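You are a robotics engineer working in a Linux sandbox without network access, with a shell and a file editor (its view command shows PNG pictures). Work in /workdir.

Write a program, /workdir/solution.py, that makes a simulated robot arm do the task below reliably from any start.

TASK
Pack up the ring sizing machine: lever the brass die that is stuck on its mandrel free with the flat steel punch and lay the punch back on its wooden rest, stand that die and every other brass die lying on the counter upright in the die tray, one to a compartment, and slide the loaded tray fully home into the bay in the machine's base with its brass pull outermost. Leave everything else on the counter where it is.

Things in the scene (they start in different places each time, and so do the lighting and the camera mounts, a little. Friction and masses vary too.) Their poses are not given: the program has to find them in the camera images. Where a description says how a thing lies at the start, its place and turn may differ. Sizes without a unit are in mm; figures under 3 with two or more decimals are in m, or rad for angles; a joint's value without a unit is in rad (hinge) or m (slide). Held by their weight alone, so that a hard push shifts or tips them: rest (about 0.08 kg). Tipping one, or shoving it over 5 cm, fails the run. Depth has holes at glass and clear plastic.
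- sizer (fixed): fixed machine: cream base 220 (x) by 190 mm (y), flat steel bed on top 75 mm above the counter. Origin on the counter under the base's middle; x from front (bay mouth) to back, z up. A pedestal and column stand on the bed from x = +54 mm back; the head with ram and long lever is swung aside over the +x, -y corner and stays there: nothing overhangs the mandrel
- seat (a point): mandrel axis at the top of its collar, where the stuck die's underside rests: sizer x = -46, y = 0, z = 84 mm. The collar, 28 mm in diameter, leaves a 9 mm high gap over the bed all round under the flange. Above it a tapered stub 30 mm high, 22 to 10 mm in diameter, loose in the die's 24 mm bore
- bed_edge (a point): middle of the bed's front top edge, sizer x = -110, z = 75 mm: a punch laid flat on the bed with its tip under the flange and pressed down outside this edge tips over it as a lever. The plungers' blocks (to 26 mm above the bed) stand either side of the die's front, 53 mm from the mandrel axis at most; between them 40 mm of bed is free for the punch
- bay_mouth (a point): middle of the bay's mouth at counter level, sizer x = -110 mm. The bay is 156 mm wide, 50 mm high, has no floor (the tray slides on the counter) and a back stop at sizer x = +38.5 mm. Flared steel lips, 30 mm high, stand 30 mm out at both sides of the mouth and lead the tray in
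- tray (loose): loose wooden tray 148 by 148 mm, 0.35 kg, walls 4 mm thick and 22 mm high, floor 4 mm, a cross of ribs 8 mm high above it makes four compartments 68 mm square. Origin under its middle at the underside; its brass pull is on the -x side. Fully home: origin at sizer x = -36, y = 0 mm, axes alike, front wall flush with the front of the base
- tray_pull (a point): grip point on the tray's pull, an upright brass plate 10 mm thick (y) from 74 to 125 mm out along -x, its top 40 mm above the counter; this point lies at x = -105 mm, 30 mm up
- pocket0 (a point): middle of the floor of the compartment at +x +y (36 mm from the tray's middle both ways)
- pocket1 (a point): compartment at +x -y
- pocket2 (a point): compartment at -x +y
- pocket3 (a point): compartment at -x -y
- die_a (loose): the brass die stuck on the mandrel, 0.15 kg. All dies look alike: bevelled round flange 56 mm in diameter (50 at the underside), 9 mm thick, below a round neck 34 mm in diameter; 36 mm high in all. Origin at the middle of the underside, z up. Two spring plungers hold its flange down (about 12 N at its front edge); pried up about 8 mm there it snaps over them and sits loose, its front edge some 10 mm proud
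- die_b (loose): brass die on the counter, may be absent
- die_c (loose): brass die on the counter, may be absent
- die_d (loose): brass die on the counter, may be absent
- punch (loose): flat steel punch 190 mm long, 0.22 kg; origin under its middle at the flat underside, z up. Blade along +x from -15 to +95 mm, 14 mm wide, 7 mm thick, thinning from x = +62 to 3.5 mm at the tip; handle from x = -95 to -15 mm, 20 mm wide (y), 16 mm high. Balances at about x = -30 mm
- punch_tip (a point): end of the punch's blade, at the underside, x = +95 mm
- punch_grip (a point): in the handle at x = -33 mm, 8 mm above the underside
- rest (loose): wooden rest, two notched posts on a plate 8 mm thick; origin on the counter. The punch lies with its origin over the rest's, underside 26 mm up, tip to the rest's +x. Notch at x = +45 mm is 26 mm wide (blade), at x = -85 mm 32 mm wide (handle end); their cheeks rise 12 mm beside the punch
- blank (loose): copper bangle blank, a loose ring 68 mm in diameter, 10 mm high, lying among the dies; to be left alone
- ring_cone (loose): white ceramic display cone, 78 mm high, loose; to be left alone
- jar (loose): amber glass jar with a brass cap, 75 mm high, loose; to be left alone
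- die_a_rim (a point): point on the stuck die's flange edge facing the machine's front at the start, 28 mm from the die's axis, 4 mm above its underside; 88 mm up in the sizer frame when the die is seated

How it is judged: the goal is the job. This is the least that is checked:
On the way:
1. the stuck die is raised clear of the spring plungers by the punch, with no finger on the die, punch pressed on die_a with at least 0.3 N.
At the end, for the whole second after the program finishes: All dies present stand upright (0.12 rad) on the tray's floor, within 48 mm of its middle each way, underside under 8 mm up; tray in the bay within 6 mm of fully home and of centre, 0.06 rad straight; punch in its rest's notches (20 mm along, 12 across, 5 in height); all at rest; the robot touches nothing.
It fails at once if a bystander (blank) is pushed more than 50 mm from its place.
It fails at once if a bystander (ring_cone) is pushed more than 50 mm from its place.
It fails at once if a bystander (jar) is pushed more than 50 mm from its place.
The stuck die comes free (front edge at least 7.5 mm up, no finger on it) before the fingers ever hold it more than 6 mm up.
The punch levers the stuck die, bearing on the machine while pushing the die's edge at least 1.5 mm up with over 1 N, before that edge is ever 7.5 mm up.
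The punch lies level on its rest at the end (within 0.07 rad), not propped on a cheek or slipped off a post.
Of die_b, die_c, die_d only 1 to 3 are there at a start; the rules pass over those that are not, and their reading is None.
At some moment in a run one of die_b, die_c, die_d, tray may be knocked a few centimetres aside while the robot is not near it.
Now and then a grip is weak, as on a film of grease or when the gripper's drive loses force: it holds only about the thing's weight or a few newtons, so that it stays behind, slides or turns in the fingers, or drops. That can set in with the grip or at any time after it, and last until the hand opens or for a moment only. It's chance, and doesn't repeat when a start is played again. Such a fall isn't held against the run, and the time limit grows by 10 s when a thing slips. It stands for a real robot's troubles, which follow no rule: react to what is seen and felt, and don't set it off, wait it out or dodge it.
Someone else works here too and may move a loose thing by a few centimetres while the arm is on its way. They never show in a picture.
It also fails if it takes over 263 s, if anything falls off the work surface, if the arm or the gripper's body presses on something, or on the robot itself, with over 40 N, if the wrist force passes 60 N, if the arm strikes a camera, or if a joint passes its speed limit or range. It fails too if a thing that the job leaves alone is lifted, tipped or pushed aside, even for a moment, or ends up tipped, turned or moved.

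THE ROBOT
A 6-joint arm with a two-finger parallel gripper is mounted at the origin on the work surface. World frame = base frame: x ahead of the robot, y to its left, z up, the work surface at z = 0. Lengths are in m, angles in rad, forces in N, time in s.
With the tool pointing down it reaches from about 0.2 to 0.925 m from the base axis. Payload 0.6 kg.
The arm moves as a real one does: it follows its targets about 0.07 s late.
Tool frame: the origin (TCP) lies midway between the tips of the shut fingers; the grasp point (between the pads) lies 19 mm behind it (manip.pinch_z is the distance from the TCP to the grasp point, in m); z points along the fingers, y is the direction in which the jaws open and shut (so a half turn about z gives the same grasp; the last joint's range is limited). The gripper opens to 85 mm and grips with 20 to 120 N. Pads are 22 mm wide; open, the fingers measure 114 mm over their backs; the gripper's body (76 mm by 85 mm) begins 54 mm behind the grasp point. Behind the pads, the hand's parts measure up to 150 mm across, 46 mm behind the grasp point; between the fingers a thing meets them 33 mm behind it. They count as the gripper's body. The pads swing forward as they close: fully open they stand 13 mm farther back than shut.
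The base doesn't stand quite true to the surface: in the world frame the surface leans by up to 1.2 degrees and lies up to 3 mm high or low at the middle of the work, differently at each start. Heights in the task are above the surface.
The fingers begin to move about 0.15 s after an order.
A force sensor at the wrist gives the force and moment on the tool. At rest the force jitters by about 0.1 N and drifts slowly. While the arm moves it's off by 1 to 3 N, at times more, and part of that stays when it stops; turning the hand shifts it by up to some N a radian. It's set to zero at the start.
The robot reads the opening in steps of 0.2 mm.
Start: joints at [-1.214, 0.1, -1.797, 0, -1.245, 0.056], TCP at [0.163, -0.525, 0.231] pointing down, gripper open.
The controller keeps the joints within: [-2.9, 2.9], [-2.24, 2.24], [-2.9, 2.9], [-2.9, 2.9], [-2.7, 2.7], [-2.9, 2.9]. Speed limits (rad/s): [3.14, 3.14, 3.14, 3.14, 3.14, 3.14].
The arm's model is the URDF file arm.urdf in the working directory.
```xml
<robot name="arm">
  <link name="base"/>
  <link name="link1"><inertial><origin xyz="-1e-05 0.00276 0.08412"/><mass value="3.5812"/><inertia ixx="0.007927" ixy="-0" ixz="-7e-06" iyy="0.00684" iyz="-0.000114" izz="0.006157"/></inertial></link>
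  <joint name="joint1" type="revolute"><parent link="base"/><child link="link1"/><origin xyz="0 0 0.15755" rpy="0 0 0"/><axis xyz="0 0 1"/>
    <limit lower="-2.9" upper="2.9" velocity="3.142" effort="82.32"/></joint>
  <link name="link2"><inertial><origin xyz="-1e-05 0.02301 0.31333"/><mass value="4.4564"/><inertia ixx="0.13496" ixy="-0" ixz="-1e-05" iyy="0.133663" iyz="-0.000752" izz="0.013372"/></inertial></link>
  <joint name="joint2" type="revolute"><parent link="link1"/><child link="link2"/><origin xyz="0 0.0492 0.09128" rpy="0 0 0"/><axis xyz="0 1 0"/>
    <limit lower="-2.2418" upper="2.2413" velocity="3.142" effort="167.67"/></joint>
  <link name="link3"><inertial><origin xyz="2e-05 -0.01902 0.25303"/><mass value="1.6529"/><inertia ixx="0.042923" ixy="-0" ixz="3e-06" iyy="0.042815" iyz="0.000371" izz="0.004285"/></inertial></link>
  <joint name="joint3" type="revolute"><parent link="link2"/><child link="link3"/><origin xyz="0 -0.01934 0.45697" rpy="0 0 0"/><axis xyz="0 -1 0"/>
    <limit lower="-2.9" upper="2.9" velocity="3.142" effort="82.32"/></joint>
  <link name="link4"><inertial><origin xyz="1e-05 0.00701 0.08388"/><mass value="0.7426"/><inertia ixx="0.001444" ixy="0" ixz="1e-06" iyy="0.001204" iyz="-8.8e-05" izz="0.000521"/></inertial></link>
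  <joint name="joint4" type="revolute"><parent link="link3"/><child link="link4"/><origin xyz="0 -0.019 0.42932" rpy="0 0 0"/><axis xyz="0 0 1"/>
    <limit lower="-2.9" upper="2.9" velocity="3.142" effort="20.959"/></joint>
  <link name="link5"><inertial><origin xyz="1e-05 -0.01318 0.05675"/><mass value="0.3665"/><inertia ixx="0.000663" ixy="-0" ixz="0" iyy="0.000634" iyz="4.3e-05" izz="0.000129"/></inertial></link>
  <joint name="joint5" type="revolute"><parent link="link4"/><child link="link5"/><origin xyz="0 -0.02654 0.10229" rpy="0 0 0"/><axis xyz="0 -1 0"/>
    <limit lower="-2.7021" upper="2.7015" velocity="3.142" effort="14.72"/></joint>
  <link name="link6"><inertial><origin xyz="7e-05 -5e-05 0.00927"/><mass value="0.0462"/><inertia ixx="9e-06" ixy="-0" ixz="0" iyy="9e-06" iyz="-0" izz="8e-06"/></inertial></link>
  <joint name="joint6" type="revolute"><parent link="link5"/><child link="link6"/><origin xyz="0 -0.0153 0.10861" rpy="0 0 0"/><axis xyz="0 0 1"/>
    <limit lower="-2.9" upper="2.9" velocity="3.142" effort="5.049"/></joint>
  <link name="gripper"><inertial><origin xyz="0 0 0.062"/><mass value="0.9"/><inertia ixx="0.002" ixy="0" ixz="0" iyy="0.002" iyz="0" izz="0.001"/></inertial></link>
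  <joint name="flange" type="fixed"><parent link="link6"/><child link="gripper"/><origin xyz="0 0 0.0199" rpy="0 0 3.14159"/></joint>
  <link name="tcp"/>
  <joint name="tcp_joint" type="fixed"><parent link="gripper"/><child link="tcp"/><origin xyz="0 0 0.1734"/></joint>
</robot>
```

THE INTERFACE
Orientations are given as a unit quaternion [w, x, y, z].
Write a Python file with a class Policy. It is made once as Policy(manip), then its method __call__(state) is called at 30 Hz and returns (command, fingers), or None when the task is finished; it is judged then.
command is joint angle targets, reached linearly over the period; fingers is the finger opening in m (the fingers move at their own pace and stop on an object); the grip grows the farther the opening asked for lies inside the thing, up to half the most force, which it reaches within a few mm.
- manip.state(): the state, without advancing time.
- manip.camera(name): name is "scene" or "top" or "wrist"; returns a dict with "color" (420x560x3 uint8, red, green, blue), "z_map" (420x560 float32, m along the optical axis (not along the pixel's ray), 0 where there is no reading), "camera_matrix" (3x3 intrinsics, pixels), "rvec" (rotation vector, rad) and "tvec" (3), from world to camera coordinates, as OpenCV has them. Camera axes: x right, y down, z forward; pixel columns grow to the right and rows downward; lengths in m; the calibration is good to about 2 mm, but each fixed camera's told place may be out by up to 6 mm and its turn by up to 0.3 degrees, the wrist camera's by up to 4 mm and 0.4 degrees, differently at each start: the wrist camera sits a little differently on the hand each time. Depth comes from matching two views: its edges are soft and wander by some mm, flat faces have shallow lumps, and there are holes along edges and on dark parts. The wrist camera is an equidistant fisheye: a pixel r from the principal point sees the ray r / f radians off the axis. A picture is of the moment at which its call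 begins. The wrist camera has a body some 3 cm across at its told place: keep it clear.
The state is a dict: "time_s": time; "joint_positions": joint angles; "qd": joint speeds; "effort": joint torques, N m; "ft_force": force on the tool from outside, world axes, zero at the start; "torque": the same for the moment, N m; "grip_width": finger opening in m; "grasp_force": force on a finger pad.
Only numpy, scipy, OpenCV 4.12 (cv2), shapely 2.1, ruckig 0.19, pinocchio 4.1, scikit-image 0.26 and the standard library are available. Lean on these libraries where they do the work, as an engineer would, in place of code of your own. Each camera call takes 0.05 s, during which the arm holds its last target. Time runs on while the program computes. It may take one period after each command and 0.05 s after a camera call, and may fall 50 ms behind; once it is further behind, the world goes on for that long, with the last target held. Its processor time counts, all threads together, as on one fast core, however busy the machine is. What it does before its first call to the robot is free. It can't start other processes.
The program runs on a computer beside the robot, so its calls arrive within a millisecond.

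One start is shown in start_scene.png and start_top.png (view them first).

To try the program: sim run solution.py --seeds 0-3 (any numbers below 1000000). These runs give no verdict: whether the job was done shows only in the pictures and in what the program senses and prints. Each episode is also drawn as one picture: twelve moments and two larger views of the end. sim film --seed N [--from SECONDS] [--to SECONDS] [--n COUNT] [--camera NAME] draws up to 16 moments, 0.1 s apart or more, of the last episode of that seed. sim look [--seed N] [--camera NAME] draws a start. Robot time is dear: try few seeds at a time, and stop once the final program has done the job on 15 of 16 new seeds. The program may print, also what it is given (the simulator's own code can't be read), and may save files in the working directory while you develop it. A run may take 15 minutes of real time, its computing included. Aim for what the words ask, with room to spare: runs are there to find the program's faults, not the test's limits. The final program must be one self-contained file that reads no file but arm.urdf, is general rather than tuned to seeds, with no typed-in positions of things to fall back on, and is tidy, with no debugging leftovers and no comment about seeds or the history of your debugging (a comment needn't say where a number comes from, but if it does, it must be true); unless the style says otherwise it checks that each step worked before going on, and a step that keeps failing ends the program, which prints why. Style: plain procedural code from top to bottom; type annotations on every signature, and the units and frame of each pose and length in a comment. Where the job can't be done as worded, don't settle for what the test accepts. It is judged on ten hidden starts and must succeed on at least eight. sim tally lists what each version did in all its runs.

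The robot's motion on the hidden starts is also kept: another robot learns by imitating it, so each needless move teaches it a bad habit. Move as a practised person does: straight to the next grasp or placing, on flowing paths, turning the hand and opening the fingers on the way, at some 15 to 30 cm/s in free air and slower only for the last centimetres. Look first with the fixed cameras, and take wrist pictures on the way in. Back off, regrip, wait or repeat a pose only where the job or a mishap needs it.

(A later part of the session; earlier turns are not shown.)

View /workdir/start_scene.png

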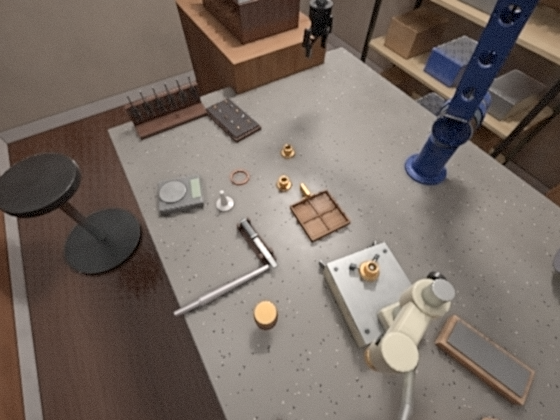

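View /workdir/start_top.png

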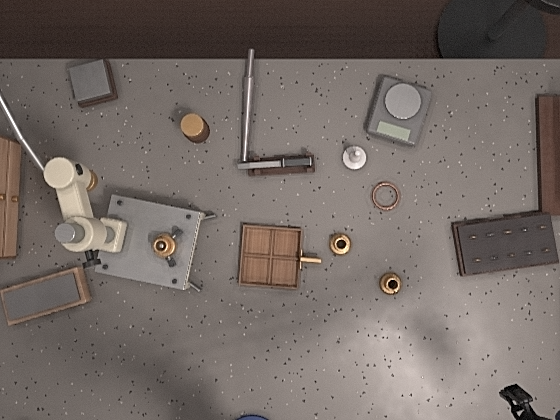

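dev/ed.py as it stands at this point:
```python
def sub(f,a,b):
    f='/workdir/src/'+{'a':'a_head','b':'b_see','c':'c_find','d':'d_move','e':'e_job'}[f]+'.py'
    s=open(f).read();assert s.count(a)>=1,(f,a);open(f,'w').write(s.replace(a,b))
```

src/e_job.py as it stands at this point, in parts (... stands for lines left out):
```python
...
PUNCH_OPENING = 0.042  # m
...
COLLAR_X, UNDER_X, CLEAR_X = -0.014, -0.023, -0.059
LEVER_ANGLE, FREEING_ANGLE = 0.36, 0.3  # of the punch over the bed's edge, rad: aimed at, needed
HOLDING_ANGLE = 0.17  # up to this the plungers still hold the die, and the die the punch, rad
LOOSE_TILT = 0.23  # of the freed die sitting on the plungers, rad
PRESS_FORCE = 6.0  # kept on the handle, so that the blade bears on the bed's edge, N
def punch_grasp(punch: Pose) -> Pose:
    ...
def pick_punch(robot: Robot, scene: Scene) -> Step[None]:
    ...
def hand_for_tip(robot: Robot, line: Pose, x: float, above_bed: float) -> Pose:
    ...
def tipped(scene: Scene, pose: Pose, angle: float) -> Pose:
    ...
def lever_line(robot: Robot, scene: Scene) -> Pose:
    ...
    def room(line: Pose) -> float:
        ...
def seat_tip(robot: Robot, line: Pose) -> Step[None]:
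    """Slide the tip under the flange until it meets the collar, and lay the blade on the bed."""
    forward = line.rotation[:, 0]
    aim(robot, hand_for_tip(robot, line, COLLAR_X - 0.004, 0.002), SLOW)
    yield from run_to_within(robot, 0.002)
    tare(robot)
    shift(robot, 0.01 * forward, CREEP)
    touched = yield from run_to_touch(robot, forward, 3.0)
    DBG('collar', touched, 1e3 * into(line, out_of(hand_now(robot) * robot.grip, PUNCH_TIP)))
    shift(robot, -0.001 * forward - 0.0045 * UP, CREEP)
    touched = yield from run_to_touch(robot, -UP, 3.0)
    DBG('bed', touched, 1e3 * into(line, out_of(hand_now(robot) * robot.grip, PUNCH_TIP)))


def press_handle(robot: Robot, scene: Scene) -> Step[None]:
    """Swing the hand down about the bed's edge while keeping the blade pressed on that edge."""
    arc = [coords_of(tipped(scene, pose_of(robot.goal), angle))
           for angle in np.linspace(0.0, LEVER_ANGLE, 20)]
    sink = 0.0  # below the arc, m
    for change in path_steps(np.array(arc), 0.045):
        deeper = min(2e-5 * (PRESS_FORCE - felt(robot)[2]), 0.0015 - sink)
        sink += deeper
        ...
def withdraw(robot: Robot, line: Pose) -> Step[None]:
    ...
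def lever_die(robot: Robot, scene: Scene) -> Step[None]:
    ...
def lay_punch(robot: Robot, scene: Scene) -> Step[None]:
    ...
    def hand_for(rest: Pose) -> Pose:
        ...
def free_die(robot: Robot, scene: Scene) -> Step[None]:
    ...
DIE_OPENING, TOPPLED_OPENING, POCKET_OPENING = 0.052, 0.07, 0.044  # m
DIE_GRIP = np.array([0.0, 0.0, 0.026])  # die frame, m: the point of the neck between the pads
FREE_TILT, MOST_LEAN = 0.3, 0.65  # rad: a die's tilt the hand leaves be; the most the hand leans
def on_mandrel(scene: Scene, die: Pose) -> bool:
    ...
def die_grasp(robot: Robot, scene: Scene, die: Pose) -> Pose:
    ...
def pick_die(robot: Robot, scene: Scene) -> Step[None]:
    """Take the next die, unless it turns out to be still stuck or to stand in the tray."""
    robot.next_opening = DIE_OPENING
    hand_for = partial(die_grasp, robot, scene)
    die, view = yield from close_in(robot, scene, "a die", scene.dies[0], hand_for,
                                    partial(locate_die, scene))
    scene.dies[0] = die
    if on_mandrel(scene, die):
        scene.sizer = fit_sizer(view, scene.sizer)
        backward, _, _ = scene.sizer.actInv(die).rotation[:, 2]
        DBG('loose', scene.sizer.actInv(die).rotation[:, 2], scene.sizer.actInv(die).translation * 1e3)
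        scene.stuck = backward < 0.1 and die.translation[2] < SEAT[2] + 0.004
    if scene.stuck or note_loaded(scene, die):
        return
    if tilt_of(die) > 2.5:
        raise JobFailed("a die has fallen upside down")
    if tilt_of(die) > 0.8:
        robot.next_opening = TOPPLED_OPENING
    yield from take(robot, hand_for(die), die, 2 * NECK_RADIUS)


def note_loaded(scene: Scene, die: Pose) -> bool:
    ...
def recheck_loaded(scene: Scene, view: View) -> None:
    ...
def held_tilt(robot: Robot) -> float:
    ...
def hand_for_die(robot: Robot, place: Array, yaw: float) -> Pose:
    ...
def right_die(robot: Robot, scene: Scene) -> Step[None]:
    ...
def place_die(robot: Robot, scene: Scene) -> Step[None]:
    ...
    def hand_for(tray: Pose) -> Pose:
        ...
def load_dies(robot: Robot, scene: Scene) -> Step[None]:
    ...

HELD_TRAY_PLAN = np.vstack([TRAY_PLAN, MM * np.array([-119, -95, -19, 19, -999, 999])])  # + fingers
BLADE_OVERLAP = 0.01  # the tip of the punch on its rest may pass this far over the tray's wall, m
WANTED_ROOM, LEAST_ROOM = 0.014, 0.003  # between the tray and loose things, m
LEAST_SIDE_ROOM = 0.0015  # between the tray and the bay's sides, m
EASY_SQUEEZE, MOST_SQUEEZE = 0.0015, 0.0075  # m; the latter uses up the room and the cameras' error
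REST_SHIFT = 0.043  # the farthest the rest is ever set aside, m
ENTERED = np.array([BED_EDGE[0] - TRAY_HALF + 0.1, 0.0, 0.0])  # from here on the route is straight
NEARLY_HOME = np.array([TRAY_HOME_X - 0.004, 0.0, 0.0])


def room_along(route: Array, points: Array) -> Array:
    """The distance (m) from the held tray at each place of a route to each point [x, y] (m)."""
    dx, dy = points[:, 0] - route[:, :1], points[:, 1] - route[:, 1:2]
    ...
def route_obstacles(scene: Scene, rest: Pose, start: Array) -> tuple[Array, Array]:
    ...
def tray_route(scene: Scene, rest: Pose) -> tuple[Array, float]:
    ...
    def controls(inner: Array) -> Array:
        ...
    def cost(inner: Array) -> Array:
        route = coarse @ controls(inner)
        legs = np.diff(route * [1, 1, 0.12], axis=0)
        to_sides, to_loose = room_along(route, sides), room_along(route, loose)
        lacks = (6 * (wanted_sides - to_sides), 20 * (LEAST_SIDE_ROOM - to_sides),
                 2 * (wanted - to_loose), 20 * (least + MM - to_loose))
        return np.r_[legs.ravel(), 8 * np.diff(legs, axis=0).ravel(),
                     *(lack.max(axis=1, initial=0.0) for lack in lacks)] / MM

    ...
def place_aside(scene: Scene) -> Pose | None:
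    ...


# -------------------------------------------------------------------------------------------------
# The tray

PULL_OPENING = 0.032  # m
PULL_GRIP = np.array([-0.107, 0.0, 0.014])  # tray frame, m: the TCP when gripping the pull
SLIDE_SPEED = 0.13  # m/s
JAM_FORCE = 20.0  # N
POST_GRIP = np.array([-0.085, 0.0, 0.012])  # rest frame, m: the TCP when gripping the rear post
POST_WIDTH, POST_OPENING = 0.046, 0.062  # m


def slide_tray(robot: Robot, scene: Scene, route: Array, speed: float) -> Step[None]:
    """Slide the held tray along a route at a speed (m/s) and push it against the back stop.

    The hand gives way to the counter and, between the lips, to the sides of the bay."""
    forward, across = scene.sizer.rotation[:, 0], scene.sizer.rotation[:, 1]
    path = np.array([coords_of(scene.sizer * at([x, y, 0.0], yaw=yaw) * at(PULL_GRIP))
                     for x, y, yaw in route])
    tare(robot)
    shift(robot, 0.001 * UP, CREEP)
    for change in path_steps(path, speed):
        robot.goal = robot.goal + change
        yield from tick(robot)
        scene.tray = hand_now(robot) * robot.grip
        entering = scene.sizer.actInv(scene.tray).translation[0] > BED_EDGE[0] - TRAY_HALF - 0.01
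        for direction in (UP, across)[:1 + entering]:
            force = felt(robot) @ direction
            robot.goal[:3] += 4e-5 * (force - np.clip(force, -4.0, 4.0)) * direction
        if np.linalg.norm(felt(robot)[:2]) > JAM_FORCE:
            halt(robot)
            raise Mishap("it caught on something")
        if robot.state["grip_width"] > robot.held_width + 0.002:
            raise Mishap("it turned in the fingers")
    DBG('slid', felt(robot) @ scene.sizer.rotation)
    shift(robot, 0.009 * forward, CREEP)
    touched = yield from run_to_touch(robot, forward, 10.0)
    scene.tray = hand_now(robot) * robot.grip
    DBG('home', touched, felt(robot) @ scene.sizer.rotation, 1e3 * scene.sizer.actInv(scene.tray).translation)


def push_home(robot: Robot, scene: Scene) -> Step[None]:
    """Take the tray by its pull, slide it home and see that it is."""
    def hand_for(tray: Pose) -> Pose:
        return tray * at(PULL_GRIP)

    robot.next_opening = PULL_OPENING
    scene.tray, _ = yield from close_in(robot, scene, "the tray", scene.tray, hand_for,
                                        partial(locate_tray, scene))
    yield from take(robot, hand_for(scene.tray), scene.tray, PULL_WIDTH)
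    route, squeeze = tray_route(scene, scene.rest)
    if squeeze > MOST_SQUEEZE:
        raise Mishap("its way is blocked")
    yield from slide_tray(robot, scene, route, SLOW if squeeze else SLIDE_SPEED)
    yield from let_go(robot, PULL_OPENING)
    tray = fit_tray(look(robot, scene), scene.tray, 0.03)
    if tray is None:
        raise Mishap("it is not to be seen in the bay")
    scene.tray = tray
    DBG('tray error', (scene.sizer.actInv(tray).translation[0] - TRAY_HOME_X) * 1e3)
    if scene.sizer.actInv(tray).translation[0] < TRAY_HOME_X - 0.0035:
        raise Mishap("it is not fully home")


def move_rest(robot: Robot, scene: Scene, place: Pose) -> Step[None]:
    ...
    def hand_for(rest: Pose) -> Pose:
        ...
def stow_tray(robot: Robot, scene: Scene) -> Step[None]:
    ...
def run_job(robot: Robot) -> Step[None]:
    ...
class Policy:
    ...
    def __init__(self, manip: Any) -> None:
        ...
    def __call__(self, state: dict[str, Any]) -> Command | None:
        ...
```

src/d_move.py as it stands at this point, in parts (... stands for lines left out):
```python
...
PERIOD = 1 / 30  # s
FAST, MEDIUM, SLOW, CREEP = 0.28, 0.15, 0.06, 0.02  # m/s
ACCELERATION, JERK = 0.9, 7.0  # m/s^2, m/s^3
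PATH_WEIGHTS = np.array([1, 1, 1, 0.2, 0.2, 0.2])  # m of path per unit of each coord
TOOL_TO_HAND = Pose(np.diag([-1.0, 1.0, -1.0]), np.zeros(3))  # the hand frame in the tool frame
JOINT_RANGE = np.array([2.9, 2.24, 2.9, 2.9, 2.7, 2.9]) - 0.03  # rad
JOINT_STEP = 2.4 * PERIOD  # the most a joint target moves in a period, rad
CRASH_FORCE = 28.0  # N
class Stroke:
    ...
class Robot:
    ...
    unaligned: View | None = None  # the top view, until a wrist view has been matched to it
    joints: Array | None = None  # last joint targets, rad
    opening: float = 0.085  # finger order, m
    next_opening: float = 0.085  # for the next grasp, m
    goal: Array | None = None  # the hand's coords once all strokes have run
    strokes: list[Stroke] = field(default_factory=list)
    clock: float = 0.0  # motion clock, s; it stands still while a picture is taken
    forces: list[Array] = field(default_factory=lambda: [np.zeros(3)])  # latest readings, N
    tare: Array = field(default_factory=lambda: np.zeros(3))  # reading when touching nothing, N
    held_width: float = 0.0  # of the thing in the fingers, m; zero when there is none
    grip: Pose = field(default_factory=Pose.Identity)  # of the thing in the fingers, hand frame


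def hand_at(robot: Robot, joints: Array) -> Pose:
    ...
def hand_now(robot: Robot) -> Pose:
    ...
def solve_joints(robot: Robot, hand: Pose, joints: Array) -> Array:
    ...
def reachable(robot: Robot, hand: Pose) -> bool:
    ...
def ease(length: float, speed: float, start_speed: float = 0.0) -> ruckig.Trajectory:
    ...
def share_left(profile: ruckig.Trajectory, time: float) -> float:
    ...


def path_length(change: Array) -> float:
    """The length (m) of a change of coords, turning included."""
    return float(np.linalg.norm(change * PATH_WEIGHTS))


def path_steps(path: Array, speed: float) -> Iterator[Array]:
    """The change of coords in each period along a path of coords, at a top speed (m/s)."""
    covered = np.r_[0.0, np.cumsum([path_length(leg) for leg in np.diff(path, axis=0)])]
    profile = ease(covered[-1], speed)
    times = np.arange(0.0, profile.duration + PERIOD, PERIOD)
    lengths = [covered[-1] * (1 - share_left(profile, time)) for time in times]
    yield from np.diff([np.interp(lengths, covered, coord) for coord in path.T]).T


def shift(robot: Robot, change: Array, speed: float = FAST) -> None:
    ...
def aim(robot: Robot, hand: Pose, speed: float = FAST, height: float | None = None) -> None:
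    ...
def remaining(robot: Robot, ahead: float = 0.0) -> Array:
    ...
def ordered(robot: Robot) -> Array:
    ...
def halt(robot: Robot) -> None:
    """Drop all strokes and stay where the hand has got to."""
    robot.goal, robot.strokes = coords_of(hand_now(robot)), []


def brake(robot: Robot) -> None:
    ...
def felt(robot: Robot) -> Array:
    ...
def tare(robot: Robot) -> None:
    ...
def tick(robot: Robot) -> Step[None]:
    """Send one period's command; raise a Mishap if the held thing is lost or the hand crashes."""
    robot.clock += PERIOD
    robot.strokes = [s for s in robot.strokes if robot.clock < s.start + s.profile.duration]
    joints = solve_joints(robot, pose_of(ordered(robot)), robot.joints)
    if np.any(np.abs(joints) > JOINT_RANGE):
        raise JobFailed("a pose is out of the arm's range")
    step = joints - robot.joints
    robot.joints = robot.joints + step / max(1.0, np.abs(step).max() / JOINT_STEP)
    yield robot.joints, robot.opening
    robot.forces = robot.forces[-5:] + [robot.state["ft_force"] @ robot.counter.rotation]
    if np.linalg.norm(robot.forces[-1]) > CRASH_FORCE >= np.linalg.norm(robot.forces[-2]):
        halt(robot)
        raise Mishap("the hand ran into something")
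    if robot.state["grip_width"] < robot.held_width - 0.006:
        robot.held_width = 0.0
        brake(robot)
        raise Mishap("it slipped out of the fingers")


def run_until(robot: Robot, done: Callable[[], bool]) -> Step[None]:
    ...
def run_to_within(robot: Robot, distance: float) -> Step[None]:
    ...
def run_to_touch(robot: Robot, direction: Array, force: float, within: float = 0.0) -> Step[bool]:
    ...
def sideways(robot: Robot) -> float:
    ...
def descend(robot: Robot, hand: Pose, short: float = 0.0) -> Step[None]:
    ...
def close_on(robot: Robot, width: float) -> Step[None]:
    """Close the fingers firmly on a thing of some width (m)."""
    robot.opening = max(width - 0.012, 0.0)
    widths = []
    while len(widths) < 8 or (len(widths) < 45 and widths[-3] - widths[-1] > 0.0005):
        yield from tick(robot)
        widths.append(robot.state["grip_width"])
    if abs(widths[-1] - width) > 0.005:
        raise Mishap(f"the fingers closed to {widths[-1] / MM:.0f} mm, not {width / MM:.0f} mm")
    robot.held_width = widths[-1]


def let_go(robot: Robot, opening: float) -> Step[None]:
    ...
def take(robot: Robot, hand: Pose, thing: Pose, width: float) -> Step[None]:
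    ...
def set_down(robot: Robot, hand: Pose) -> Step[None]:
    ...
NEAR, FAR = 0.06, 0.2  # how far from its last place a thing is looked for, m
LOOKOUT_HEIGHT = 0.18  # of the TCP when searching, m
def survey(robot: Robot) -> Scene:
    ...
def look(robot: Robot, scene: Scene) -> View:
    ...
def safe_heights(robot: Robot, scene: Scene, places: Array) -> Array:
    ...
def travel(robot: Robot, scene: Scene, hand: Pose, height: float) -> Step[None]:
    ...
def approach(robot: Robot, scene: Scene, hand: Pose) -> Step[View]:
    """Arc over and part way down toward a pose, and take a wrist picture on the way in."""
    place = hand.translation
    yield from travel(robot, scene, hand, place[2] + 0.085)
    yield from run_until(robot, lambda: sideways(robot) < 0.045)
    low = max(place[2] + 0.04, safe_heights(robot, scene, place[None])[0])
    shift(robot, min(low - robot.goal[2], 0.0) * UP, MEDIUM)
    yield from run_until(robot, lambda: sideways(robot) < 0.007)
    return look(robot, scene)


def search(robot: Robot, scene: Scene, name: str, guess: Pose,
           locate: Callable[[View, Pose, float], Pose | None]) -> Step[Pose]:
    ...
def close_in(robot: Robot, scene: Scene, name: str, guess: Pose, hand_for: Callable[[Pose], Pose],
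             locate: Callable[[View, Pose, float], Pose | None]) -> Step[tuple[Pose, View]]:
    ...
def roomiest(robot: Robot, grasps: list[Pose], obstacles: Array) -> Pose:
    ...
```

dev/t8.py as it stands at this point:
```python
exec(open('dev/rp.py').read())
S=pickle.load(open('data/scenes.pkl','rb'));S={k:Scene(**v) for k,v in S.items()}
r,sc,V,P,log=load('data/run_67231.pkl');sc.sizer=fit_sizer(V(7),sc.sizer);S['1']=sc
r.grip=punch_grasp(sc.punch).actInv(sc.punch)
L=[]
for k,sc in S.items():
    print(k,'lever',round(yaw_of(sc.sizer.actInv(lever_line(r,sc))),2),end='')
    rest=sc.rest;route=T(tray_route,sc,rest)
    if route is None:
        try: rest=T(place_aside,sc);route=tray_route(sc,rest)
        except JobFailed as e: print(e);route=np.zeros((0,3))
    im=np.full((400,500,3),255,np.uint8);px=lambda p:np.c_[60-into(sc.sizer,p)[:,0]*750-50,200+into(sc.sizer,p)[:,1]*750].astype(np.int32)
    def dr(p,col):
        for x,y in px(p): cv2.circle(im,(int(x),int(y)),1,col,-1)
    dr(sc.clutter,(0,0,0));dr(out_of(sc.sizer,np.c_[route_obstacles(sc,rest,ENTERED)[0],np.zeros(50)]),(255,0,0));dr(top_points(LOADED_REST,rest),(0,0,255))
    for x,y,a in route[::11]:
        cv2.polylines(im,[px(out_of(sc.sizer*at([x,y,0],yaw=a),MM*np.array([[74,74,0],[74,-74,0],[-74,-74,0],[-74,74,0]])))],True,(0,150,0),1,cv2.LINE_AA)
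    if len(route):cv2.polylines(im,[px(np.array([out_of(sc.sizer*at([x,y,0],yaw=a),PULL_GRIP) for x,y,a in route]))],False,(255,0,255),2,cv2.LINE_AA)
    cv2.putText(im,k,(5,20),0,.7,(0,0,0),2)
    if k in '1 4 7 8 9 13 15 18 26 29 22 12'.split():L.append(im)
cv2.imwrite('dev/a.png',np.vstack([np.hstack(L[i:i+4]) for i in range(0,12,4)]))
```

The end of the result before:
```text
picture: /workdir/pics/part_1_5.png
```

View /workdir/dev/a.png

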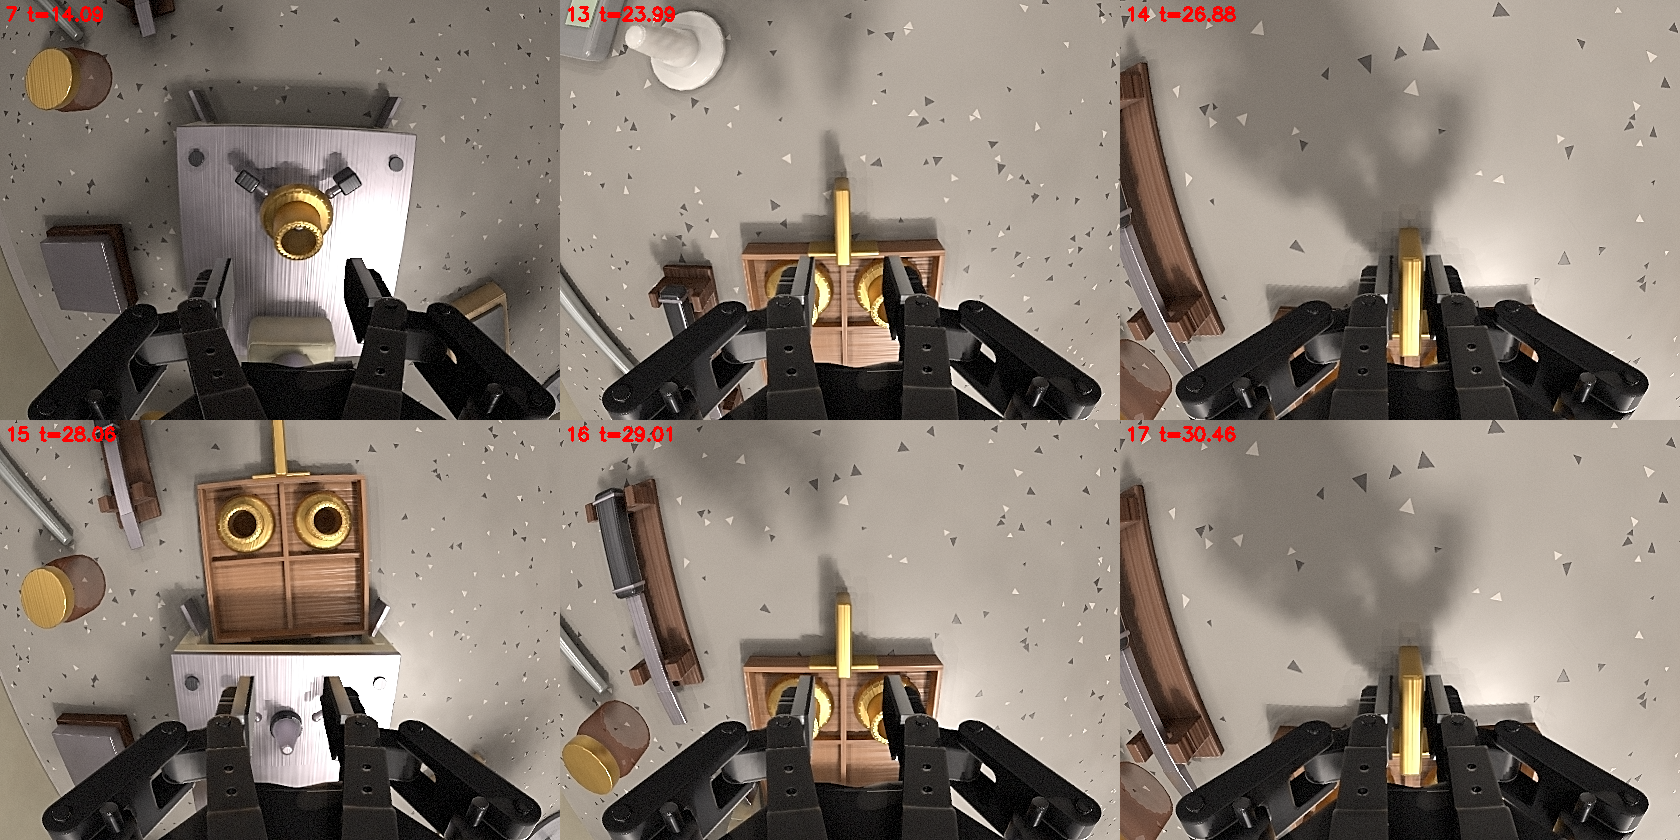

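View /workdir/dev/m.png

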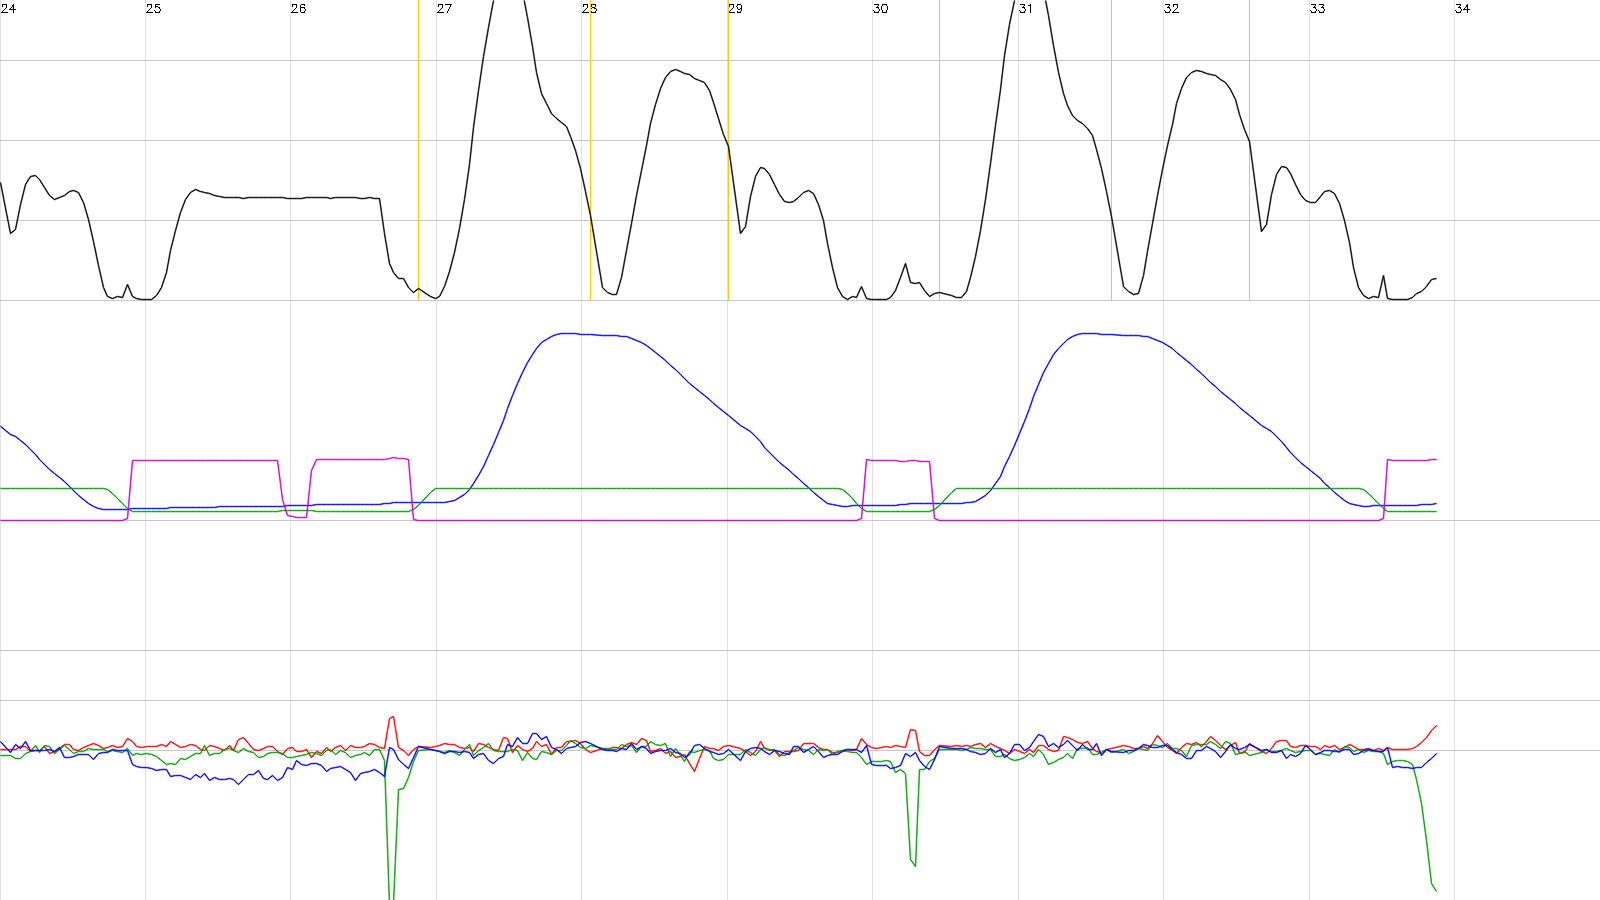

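```bash
cd /workdir; cat > dev/t10.py <<'E'
exec(open('dev/rp.py').read())
r,sc,V,P,log=load('data/jam5.pkl')
v=V(7);sc.sizer=fit_sizer(v,sc.sizer)
def ortho(i,frame,h,ext,res=.0003):
    c=P[i];cam=hand_at(r,c['state']['joint_positions'])*r.mount
    a,b=np.meshgrid(np.arange(ext[0],ext[1],res),np.arange(ext[3],ext[2],-res))
    px=fisheye_pixels(c['camera_matrix'],into(cam,out_of(frame,np.c_[a.ravel(),b.ravel(),np.full(a.size,h)]))).reshape(*a.shape,2).astype('f4')
    im=cv2.remap(c['color'][...,::-1].copy(),px,None,cv2.INTER_CUBIC)
    for g in np.arange(-.3,.2,.01):
        u=int(round((g-ext[0])/res));w=int(round((ext[3]-g)/res));col=(0,0,255) if abs(g*20-round(g*20))<.01 else (255,255,0)
        if 0<=u<im.shape[1]: im[::6,u]=col
        if 0<=w<im.shape[0]: im[w,::6]=col
    return im
cv2.imwrite('dev/a.png',np.hstack([ortho(7,sc.sizer,.075,[-.15,-.02,-.11,.11],.0002),ortho(15,sc.sizer,.022,[-.17,-.08,-.11,.11],.0002),ortho(15,sc.sizer,.075,[-.15,-.02,-.11,.11],.0002)]))
v=V(15);fit_sizer(v,sc.sizer);t=locate_tray(sc,v,sc.sizer*at([-.18,0,0]),NEAR);print(coords_of(sc.sizer.actInv(t)))
E
OMP_NUM_THREADS=1 python dev/t10.py | tail -6
```

View /workdir/dev/a.png

```text
     punch on rest 0.9877 [ 0.4 -0.1 -0.1] 0.0009 -0.0026
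     sizer 235 0.834 [1.  2.5] -0.0142
     sizer 498 0.9719 [-0.3 -0.9] 0.0071
     match tray 0.6555
     fit tray 0.8838 [ 0.7 -1.3] -0.0122
[-0.1792 -0.0013  0.      0.     -0.      0.0718]
```

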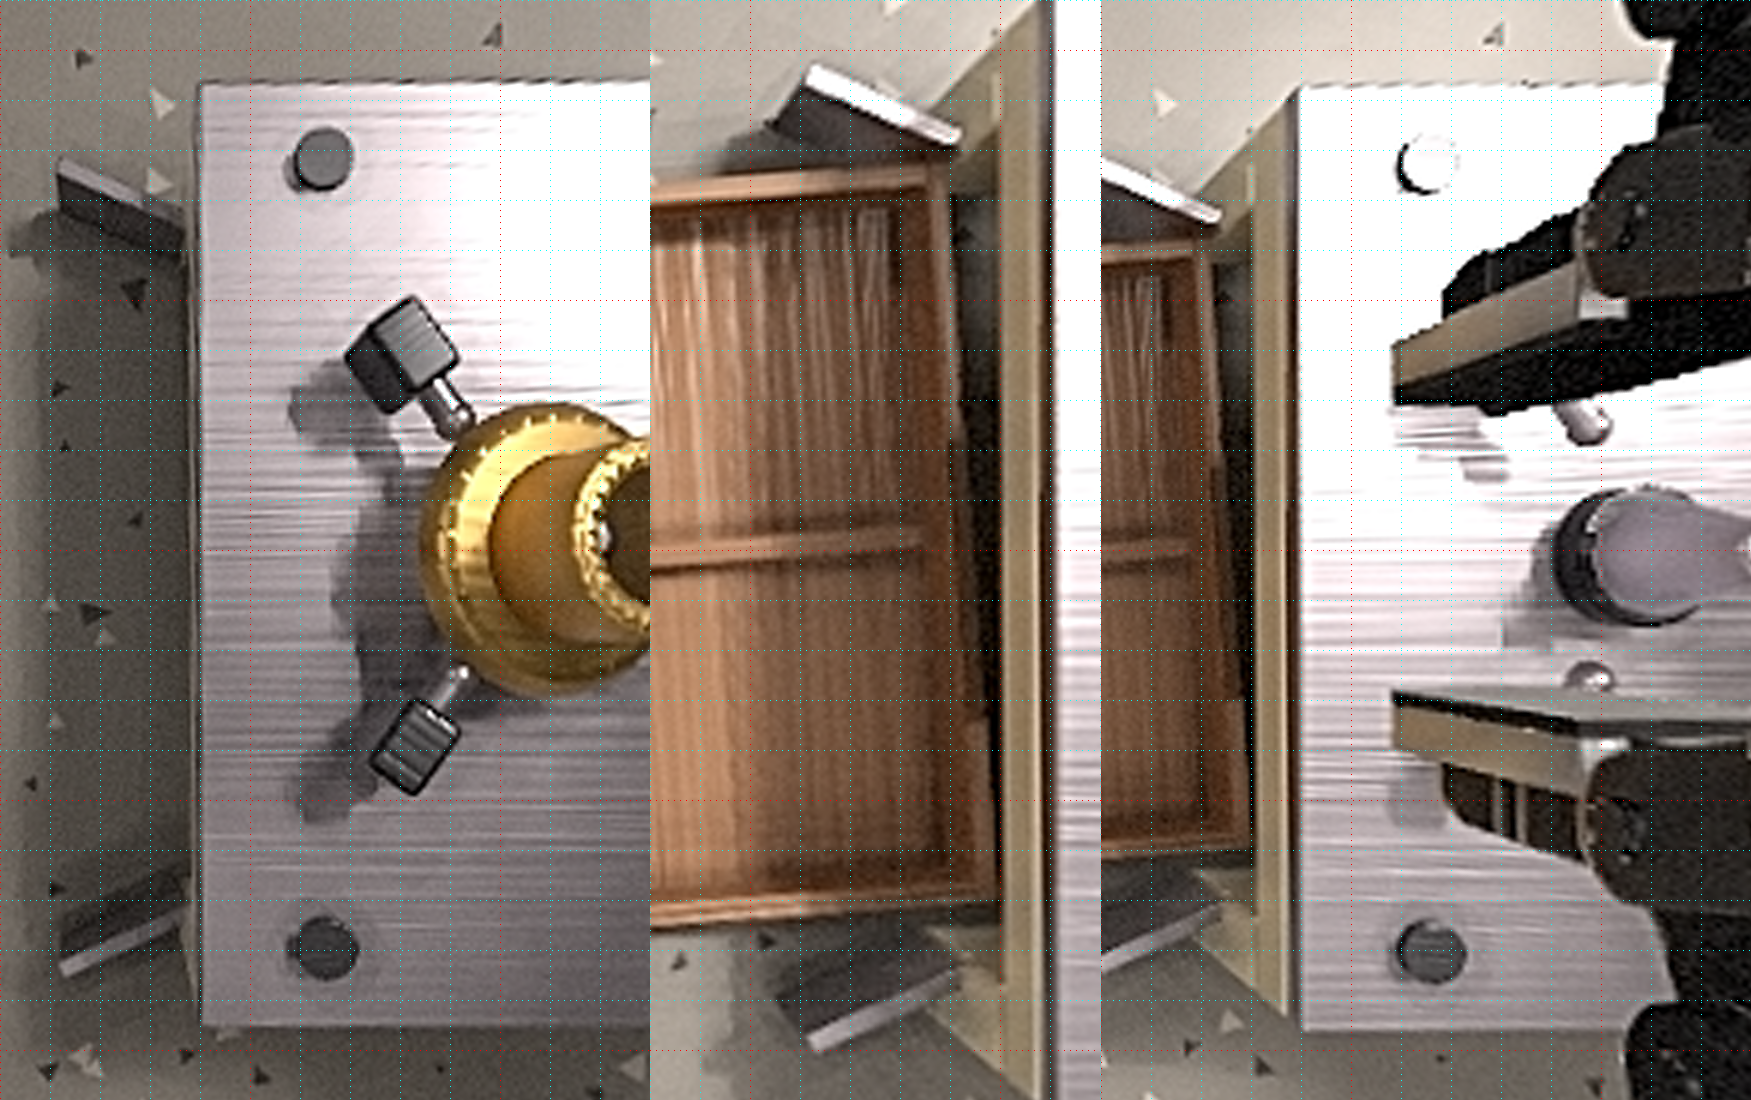

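```bash
cd /workdir; python - <<'E'
import pickle,numpy as np
np.set_printoptions(precision=2,suppress=True)
log=pickle.load(open('data/jam5.pkl','rb'))[1]
for s,_ in log:
    if np.linalg.norm(s['ft_force'])>12 and s['time_s']>25: print(round(s['time_s'],2),s['ft_force'],s['torque'],s['grip_width'])
import sys;sys.path.insert(0,'dev')
from ed import sub
sub('e','''        return np.r_[legs.ravel(), 8 * np.diff(legs, axis=0).ravel(),
''','''        off_line = route[:, 1:] * [1, 0.12] * np.clip((route[:, :1] - LINED_UP_X) / 0.03 + 1, 0, 1)
        return np.r_[legs.ravel(), 8 * np.diff(legs, axis=0).ravel(), 1.5 * off_line.ravel(),
''')
sub('e','''ENTERED = np.array([BED_EDGE[0] - TRAY_HALF + 0.1, 0.0, 0.0])  # from here on the route is straight''','''AT_MOUTH_X = BED_EDGE[0] - TRAY_HALF  # the tray's front is at the bay's mouth, m
LINED_UP_X = AT_MOUTH_X - 0.015  # from here on the tray is lined up if there is room, m
ENTERED = np.array([AT_MOUTH_X + 0.1, 0.0, 0.0])  # from here on the route is straight''')
sub('d','''def path_steps(path: Array, speed: float) -> Iterator[Array]:
    """The change of coords in each period along a path of coords, at a top speed (m/s)."""
    covered = np.r_[0.0, np.cumsum([path_length(leg) for leg in np.diff(path, axis=0)])]
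''','''def path_steps(path: Array, speed: float, slowing: Array | float = 1.0) -> Iterator[Array]:
    """The change of coords in each period along a path of coords, at a top speed (m/s) that is
    divided by each leg's slowing."""
    legs = np.linalg.norm(np.diff(path, axis=0) * PATH_WEIGHTS, axis=1)
    covered = np.r_[0.0, np.cumsum(legs * slowing)]
''')
sub('d','''    robot.goal, robot.strokes = coords_of(hand_now(robot)), []
''','''    robot.goal, robot.strokes, robot.halted = coords_of(hand_now(robot)), [], robot.clock
''')
sub('d','''    forces: list''','''    halted: float = -1.0  # when the hand last halted, s
    forces: list''')
sub('d','''    if np.linalg.norm(robot.forces[-1]) > CRASH_FORCE >= np.linalg.norm(robot.forces[-2]):''','''    if np.linalg.norm(robot.forces[-1]) > CRASH_FORCE and robot.clock > robot.halted + 0.25:''')
sub('d','''    if abs(widths[-1] - width) > 0.005:
''','''    if abs(widths[-1] - width) > 0.005:
        yield from let_go(robot, robot.next_opening)
''')
sub('d','''    yield from run_until(robot, lambda: sideways(robot) < 0.045)
''','''    yield from run_until(robot, lambda: sideways(robot) < 0.045 and remaining(robot)[2] < 0.015)
''')
s=open('src/e_job.py').read()
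a=s.index('def slide_tray');b=s.index('def push_home')
s=s[:a]+'''def slide_tray(robot: Robot, scene: Scene, route: Array, speed: float) -> Step[bool]:
    """Slide the held tray along a route at a speed (m/s); tells whether it went without catching.

    The hand slows at the bay's mouth and gives way to the counter and to the bay's sides."""
    across = scene.sizer.rotation[:, 1]
    path = np.array([coords_of(scene.sizer * at([x, y, 0.0], yaw=yaw) * at(PULL_GRIP))
                     for x, y, yaw in route])
    slowing = 1 + (speed / SLOW - 1) * np.exp(-((route[1:, 0] - AT_MOUTH_X) / 0.02) ** 2)
    for change in path_steps(path, speed, slowing):
        robot.goal = robot.goal + change
        yield from tick(robot)
        scene.tray = hand_now(robot) * robot.grip
        between_lips = scene.sizer.actInv(scene.tray).translation[0] > LINED_UP_X
        for direction in (UP, across) if between_lips else (UP,):
            force = felt(robot) @ direction
            robot.goal[:3] += 4e-5 * (force - np.clip(force, -4.0, 4.0)) * direction
        if np.linalg.norm(felt(robot)[:2]) > JAM_FORCE:
            halt(robot)
            return False
        if robot.state["grip_width"] > robot.held_width + 0.002:
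            halt(robot)
            raise Mishap("it turned in the fingers")
    return True


def back_off(robot: Robot, scene: Scene) -> Step[None]:
    """Draw back a tray whose corner has caught at the bay's mouth, and put the bay's place right
    by a little: the moment on the wrist tells which corner it was."""
    if abs(scene.sizer.actInv(scene.tray).translation[0] - AT_MOUTH_X) > 0.03:
        raise Mishap("it caught on something")
    print("tray: a corner caught at the bay's mouth")
    scene.sizer = scene.sizer * at([0.0, -0.002 * np.sign(robot.state["torque"][2]), 0.0])
    shift(robot, -0.02 * scene.tray.rotation[:, 0], SLOW)
    yield from run_to_within(robot, 0.0)
    scene.tray = pose_of(robot.goal) * robot.grip


'''+s[b:]
open('src/e_job.py','w').write(s)
sub('e','''    route, squeeze = tray_route(scene, scene.rest)
    if squeeze > MOST_SQUEEZE:
        raise Mishap("its way is blocked")
    yield from slide_tray(robot, scene, route, SLOW if squeeze else SLIDE_SPEED)
''','''    tare(robot)
    shift(robot, 0.001 * UP, CREEP)
    for _ in range(3):
        route, squeeze = tray_route(scene, scene.rest)
        if squeeze > MOST_SQUEEZE:
            raise Mishap("its way is blocked")
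        if (yield from slide_tray(robot, scene, route, SLOW if squeeze else SLIDE_SPEED)):
            break
        yield from back_off(robot, scene)
    else:
        raise Mishap("it does not go into the bay")
    forward = scene.sizer.rotation[:, 0]
    shift(robot, 0.009 * forward, CREEP)
    touched = yield from run_to_touch(robot, forward, 10.0)
    scene.tray = hand_now(robot) * robot.grip
    DBG('home', touched, felt(robot) @ scene.sizer.rotation, 1e3 * scene.sizer.actInv(scene.tray).translation)
''')
sub('e','''        scene.sizer = fit_sizer(view, scene.sizer)
        backward''','''        scene.sizer = fit_sizer(view, scene.sizer)
        off_middle = np.clip(into(scene.sizer, die.translation)[1], -0.002, 0.002)
        scene.sizer = scene.sizer * at([0.0, off_middle / 2, 0.0])  # the die marks the middle too
        backward''')
sub('e','JAM_FORCE = 20.0','JAM_FORCE = 16.0')
sub('e','SLIDE_SPEED = 0.13','SLIDE_SPEED = 0.15')
E
sed -i "s/t + 0.2;/t + 0.4;/;s/+ 0.001) if/+ 0.003) if/" dev/inj.py; OMP_NUM_THREADS=1 python dev/t8.py 2>&1 | tail -3; sed -i 's/route=T(tray_route,sc,rest)/route,sq=T(tray_route,sc,rest)/;s/if route is None:/if sq>EASY_SQUEEZE:/;s/rest=T(place_aside,sc);route=tray_route(sc,rest)/rest=T(place_aside,sc) or rest;route=tray_route(sc,rest)[0]/' dev/t8.py;  OMP_NUM_THREADS=1 python dev/t8.py | tail -n +8 | grep -E "lever|place|blocked|tray_route" | cut -c1-130 | paste - - 
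```

View /workdir/dev/a.png

```text
26.68 [  6.32 -31.06   0.45] [-5.49 -0.97  0.56] 0.008928
26.71 [  6.73 -30.77   0.06] [-5.25 -0.84  0.69] 0.008928
30.26 [  4.1  -21.84  -1.22] [-3.89 -0.57  0.57] 0.008928
30.29 [  3.99 -23.36  -0.55] [-4.17 -0.52  0.63] 0.008928
33.81 [  2.41 -18.09  -2.6 ] [-3.07 -0.41  0.36] 0.008928
33.84 [  3.86 -26.63  -1.74] [-4.62 -0.66  0.56] 0.008928
33.88 [  4.96 -28.38  -0.74] [-4.94 -0.71  0.67] 0.008928
    for x,y,a in route[::11]:
        ^^^^^
ValueError: too many values to unpack (expected 3)
4 lever 0.0     route [-0.251   0.1131  0.0945] sides 0.0013 loose 0.0024 squeeze 0.0008	tray_route 70ms
5 lever 0.0     route [-0.3615 -0.0402  0.2693] sides 0.0037 loose 0.0273 squeeze 0.0	tray_route 47ms
6 lever 0.0     route [-0.2796  0.0029  0.324 ] sides 0.0037 loose 0.0425 squeeze 0.0	tray_route 34ms
7 lever 0.0     route [-0.3661  0.1441  0.2193] sides -0.0017 loose -0.0012 squeeze 0.0074	tray_route 235ms
place_aside 1358ms	8 lever 0.0     route [-0.2928  0.0752 -0.2942] sides -0.0016 loose 0.0001 squeeze 0.006
tray_route 181ms	place_aside 287ms
9 lever -0.24     route [-0.4225  0.1207 -0.723 ] sides -0.0365 loose -0.0429 squeeze 0.0839	tray_route 335ms
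the tray's way to the bay is blocked, and setting the punch's rest aside by up to 43 mm would not clear it	10 lever 0.0     route [-0.3462 -0.0177  0.3193] sides 0.0039 loose 1.0 squeeze 0.0
tray_route 24ms	11 lever 0.0     route [-0.4751 -0.0088 -0.0896] sides 0.0039 loose 0.0457 squeeze 0.0
tray_route 26ms	12 lever 0.0     route [-0.4858  0.0835 -0.2243] sides 0.0034 loose 0.0272 squeeze 0.0
tray_route 52ms	13 lever 0.0     route [-0.2477 -0.0283  0.5934] sides 0.0039 loose 0.0375 squeeze 0.0
tray_route 31ms	14 lever 0.0     route [-0.4145  0.0568 -0.2194] sides 0.0037 loose 0.0328 squeeze 0.0
tray_route 37ms	15 lever 0.0     route [-0.2119 -0.002   0.394 ] sides 0.0038 loose 1.0 squeeze 0.0
tray_route 40ms	16 lever 0.0     route [-0.4057  0.006   0.1445] sides 0.0031 loose 0.0084 squeeze 0.0
tray_route 77ms	17 lever 0.0     route [-0.3066 -0.0209  0.2393] sides 0.0039 loose 0.0468 squeeze 0.0
tray_route 38ms	18 lever 0.0     route [-0.338   0.017   0.6634] sides 0.0034 loose 0.0455 squeeze 0.0
tray_route 41ms	19 lever 0.0     route [-0.3723  0.0252 -0.2143] sides 0.0039 loose 0.0359 squeeze 0.0
tray_route 53ms	20 lever 0.0     route [-0.2534 -0.0281  0.09  ] sides 0.0036 loose 0.0268 squeeze 0.0
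tray_route 54ms	21 lever 0.0     route [-0.2568  0.0258  0.424 ] sides 0.0036 loose 0.0275 squeeze 0.0
tray_route 32ms	22 lever 0.0     route [-0.2785  0.0172  0.08  ] sides 0.0037 loose 1.0 squeeze 0.0
tray_route 26ms	23 lever 0.0     route [-0.3709 -0.0825  0.2045] sides 0.0034 loose 0.0362 squeeze 0.0
tray_route 37ms	24 lever 0.0     route [-0.3824 -0.0255 -0.1294] sides 0.0037 loose 0.042 squeeze 0.0
tray_route 26ms	25 lever 0.0     route [-0.3384 -0.0868  0.4187] sides 0.0035 loose 1.0 squeeze 0.0
tray_route 31ms	26 lever 0.0     route [-0.264  -0.0947 -0.2642] sides 0.0034 loose 0.0292 squeeze 0.0
tray_route 52ms	27 lever 0.0     route [-0.3651 -0.0269  0.0198] sides 0.0037 loose 0.0594 squeeze 0.0
tray_route 36ms	28 lever 0.0     route [-0.2728 -0.0166  0.2594] sides 0.004 loose 0.0339 squeeze 0.0
tray_route 42ms	29 lever 0.0     route [-0.2785 -0.1312  0.0298] sides 0.0034 loose 0.0277 squeeze 0.0
tray_route 64ms	30 lever 0.0     route [-0.4182  0.0773  0.07  ] sides 0.0033 loose 0.0395 squeeze 0.0
tray_route 47ms	31 lever 0.0     route [-0.3303  0.0415 -0.0002] sides 0.0036 loose 0.0365 squeeze 0.0
tray_route 35ms	32 lever 0.0     route [-0.2887 -0.0113  0.1298] sides 0.004 loose 0.0359 squeeze 0.0
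tray_route 43ms	33 lever 0.0     route [-0.4857 -0.0113 -0.1496] sides 0.0038 loose 1.0 squeeze 0.0
tray_route 39ms	1 lever -0.08     route [-0.2592  0.1261 -0.2317] sides -0.0115 loose -0.0127 squeeze 0.0287
tray_route 256ms	place_aside 1468ms
```

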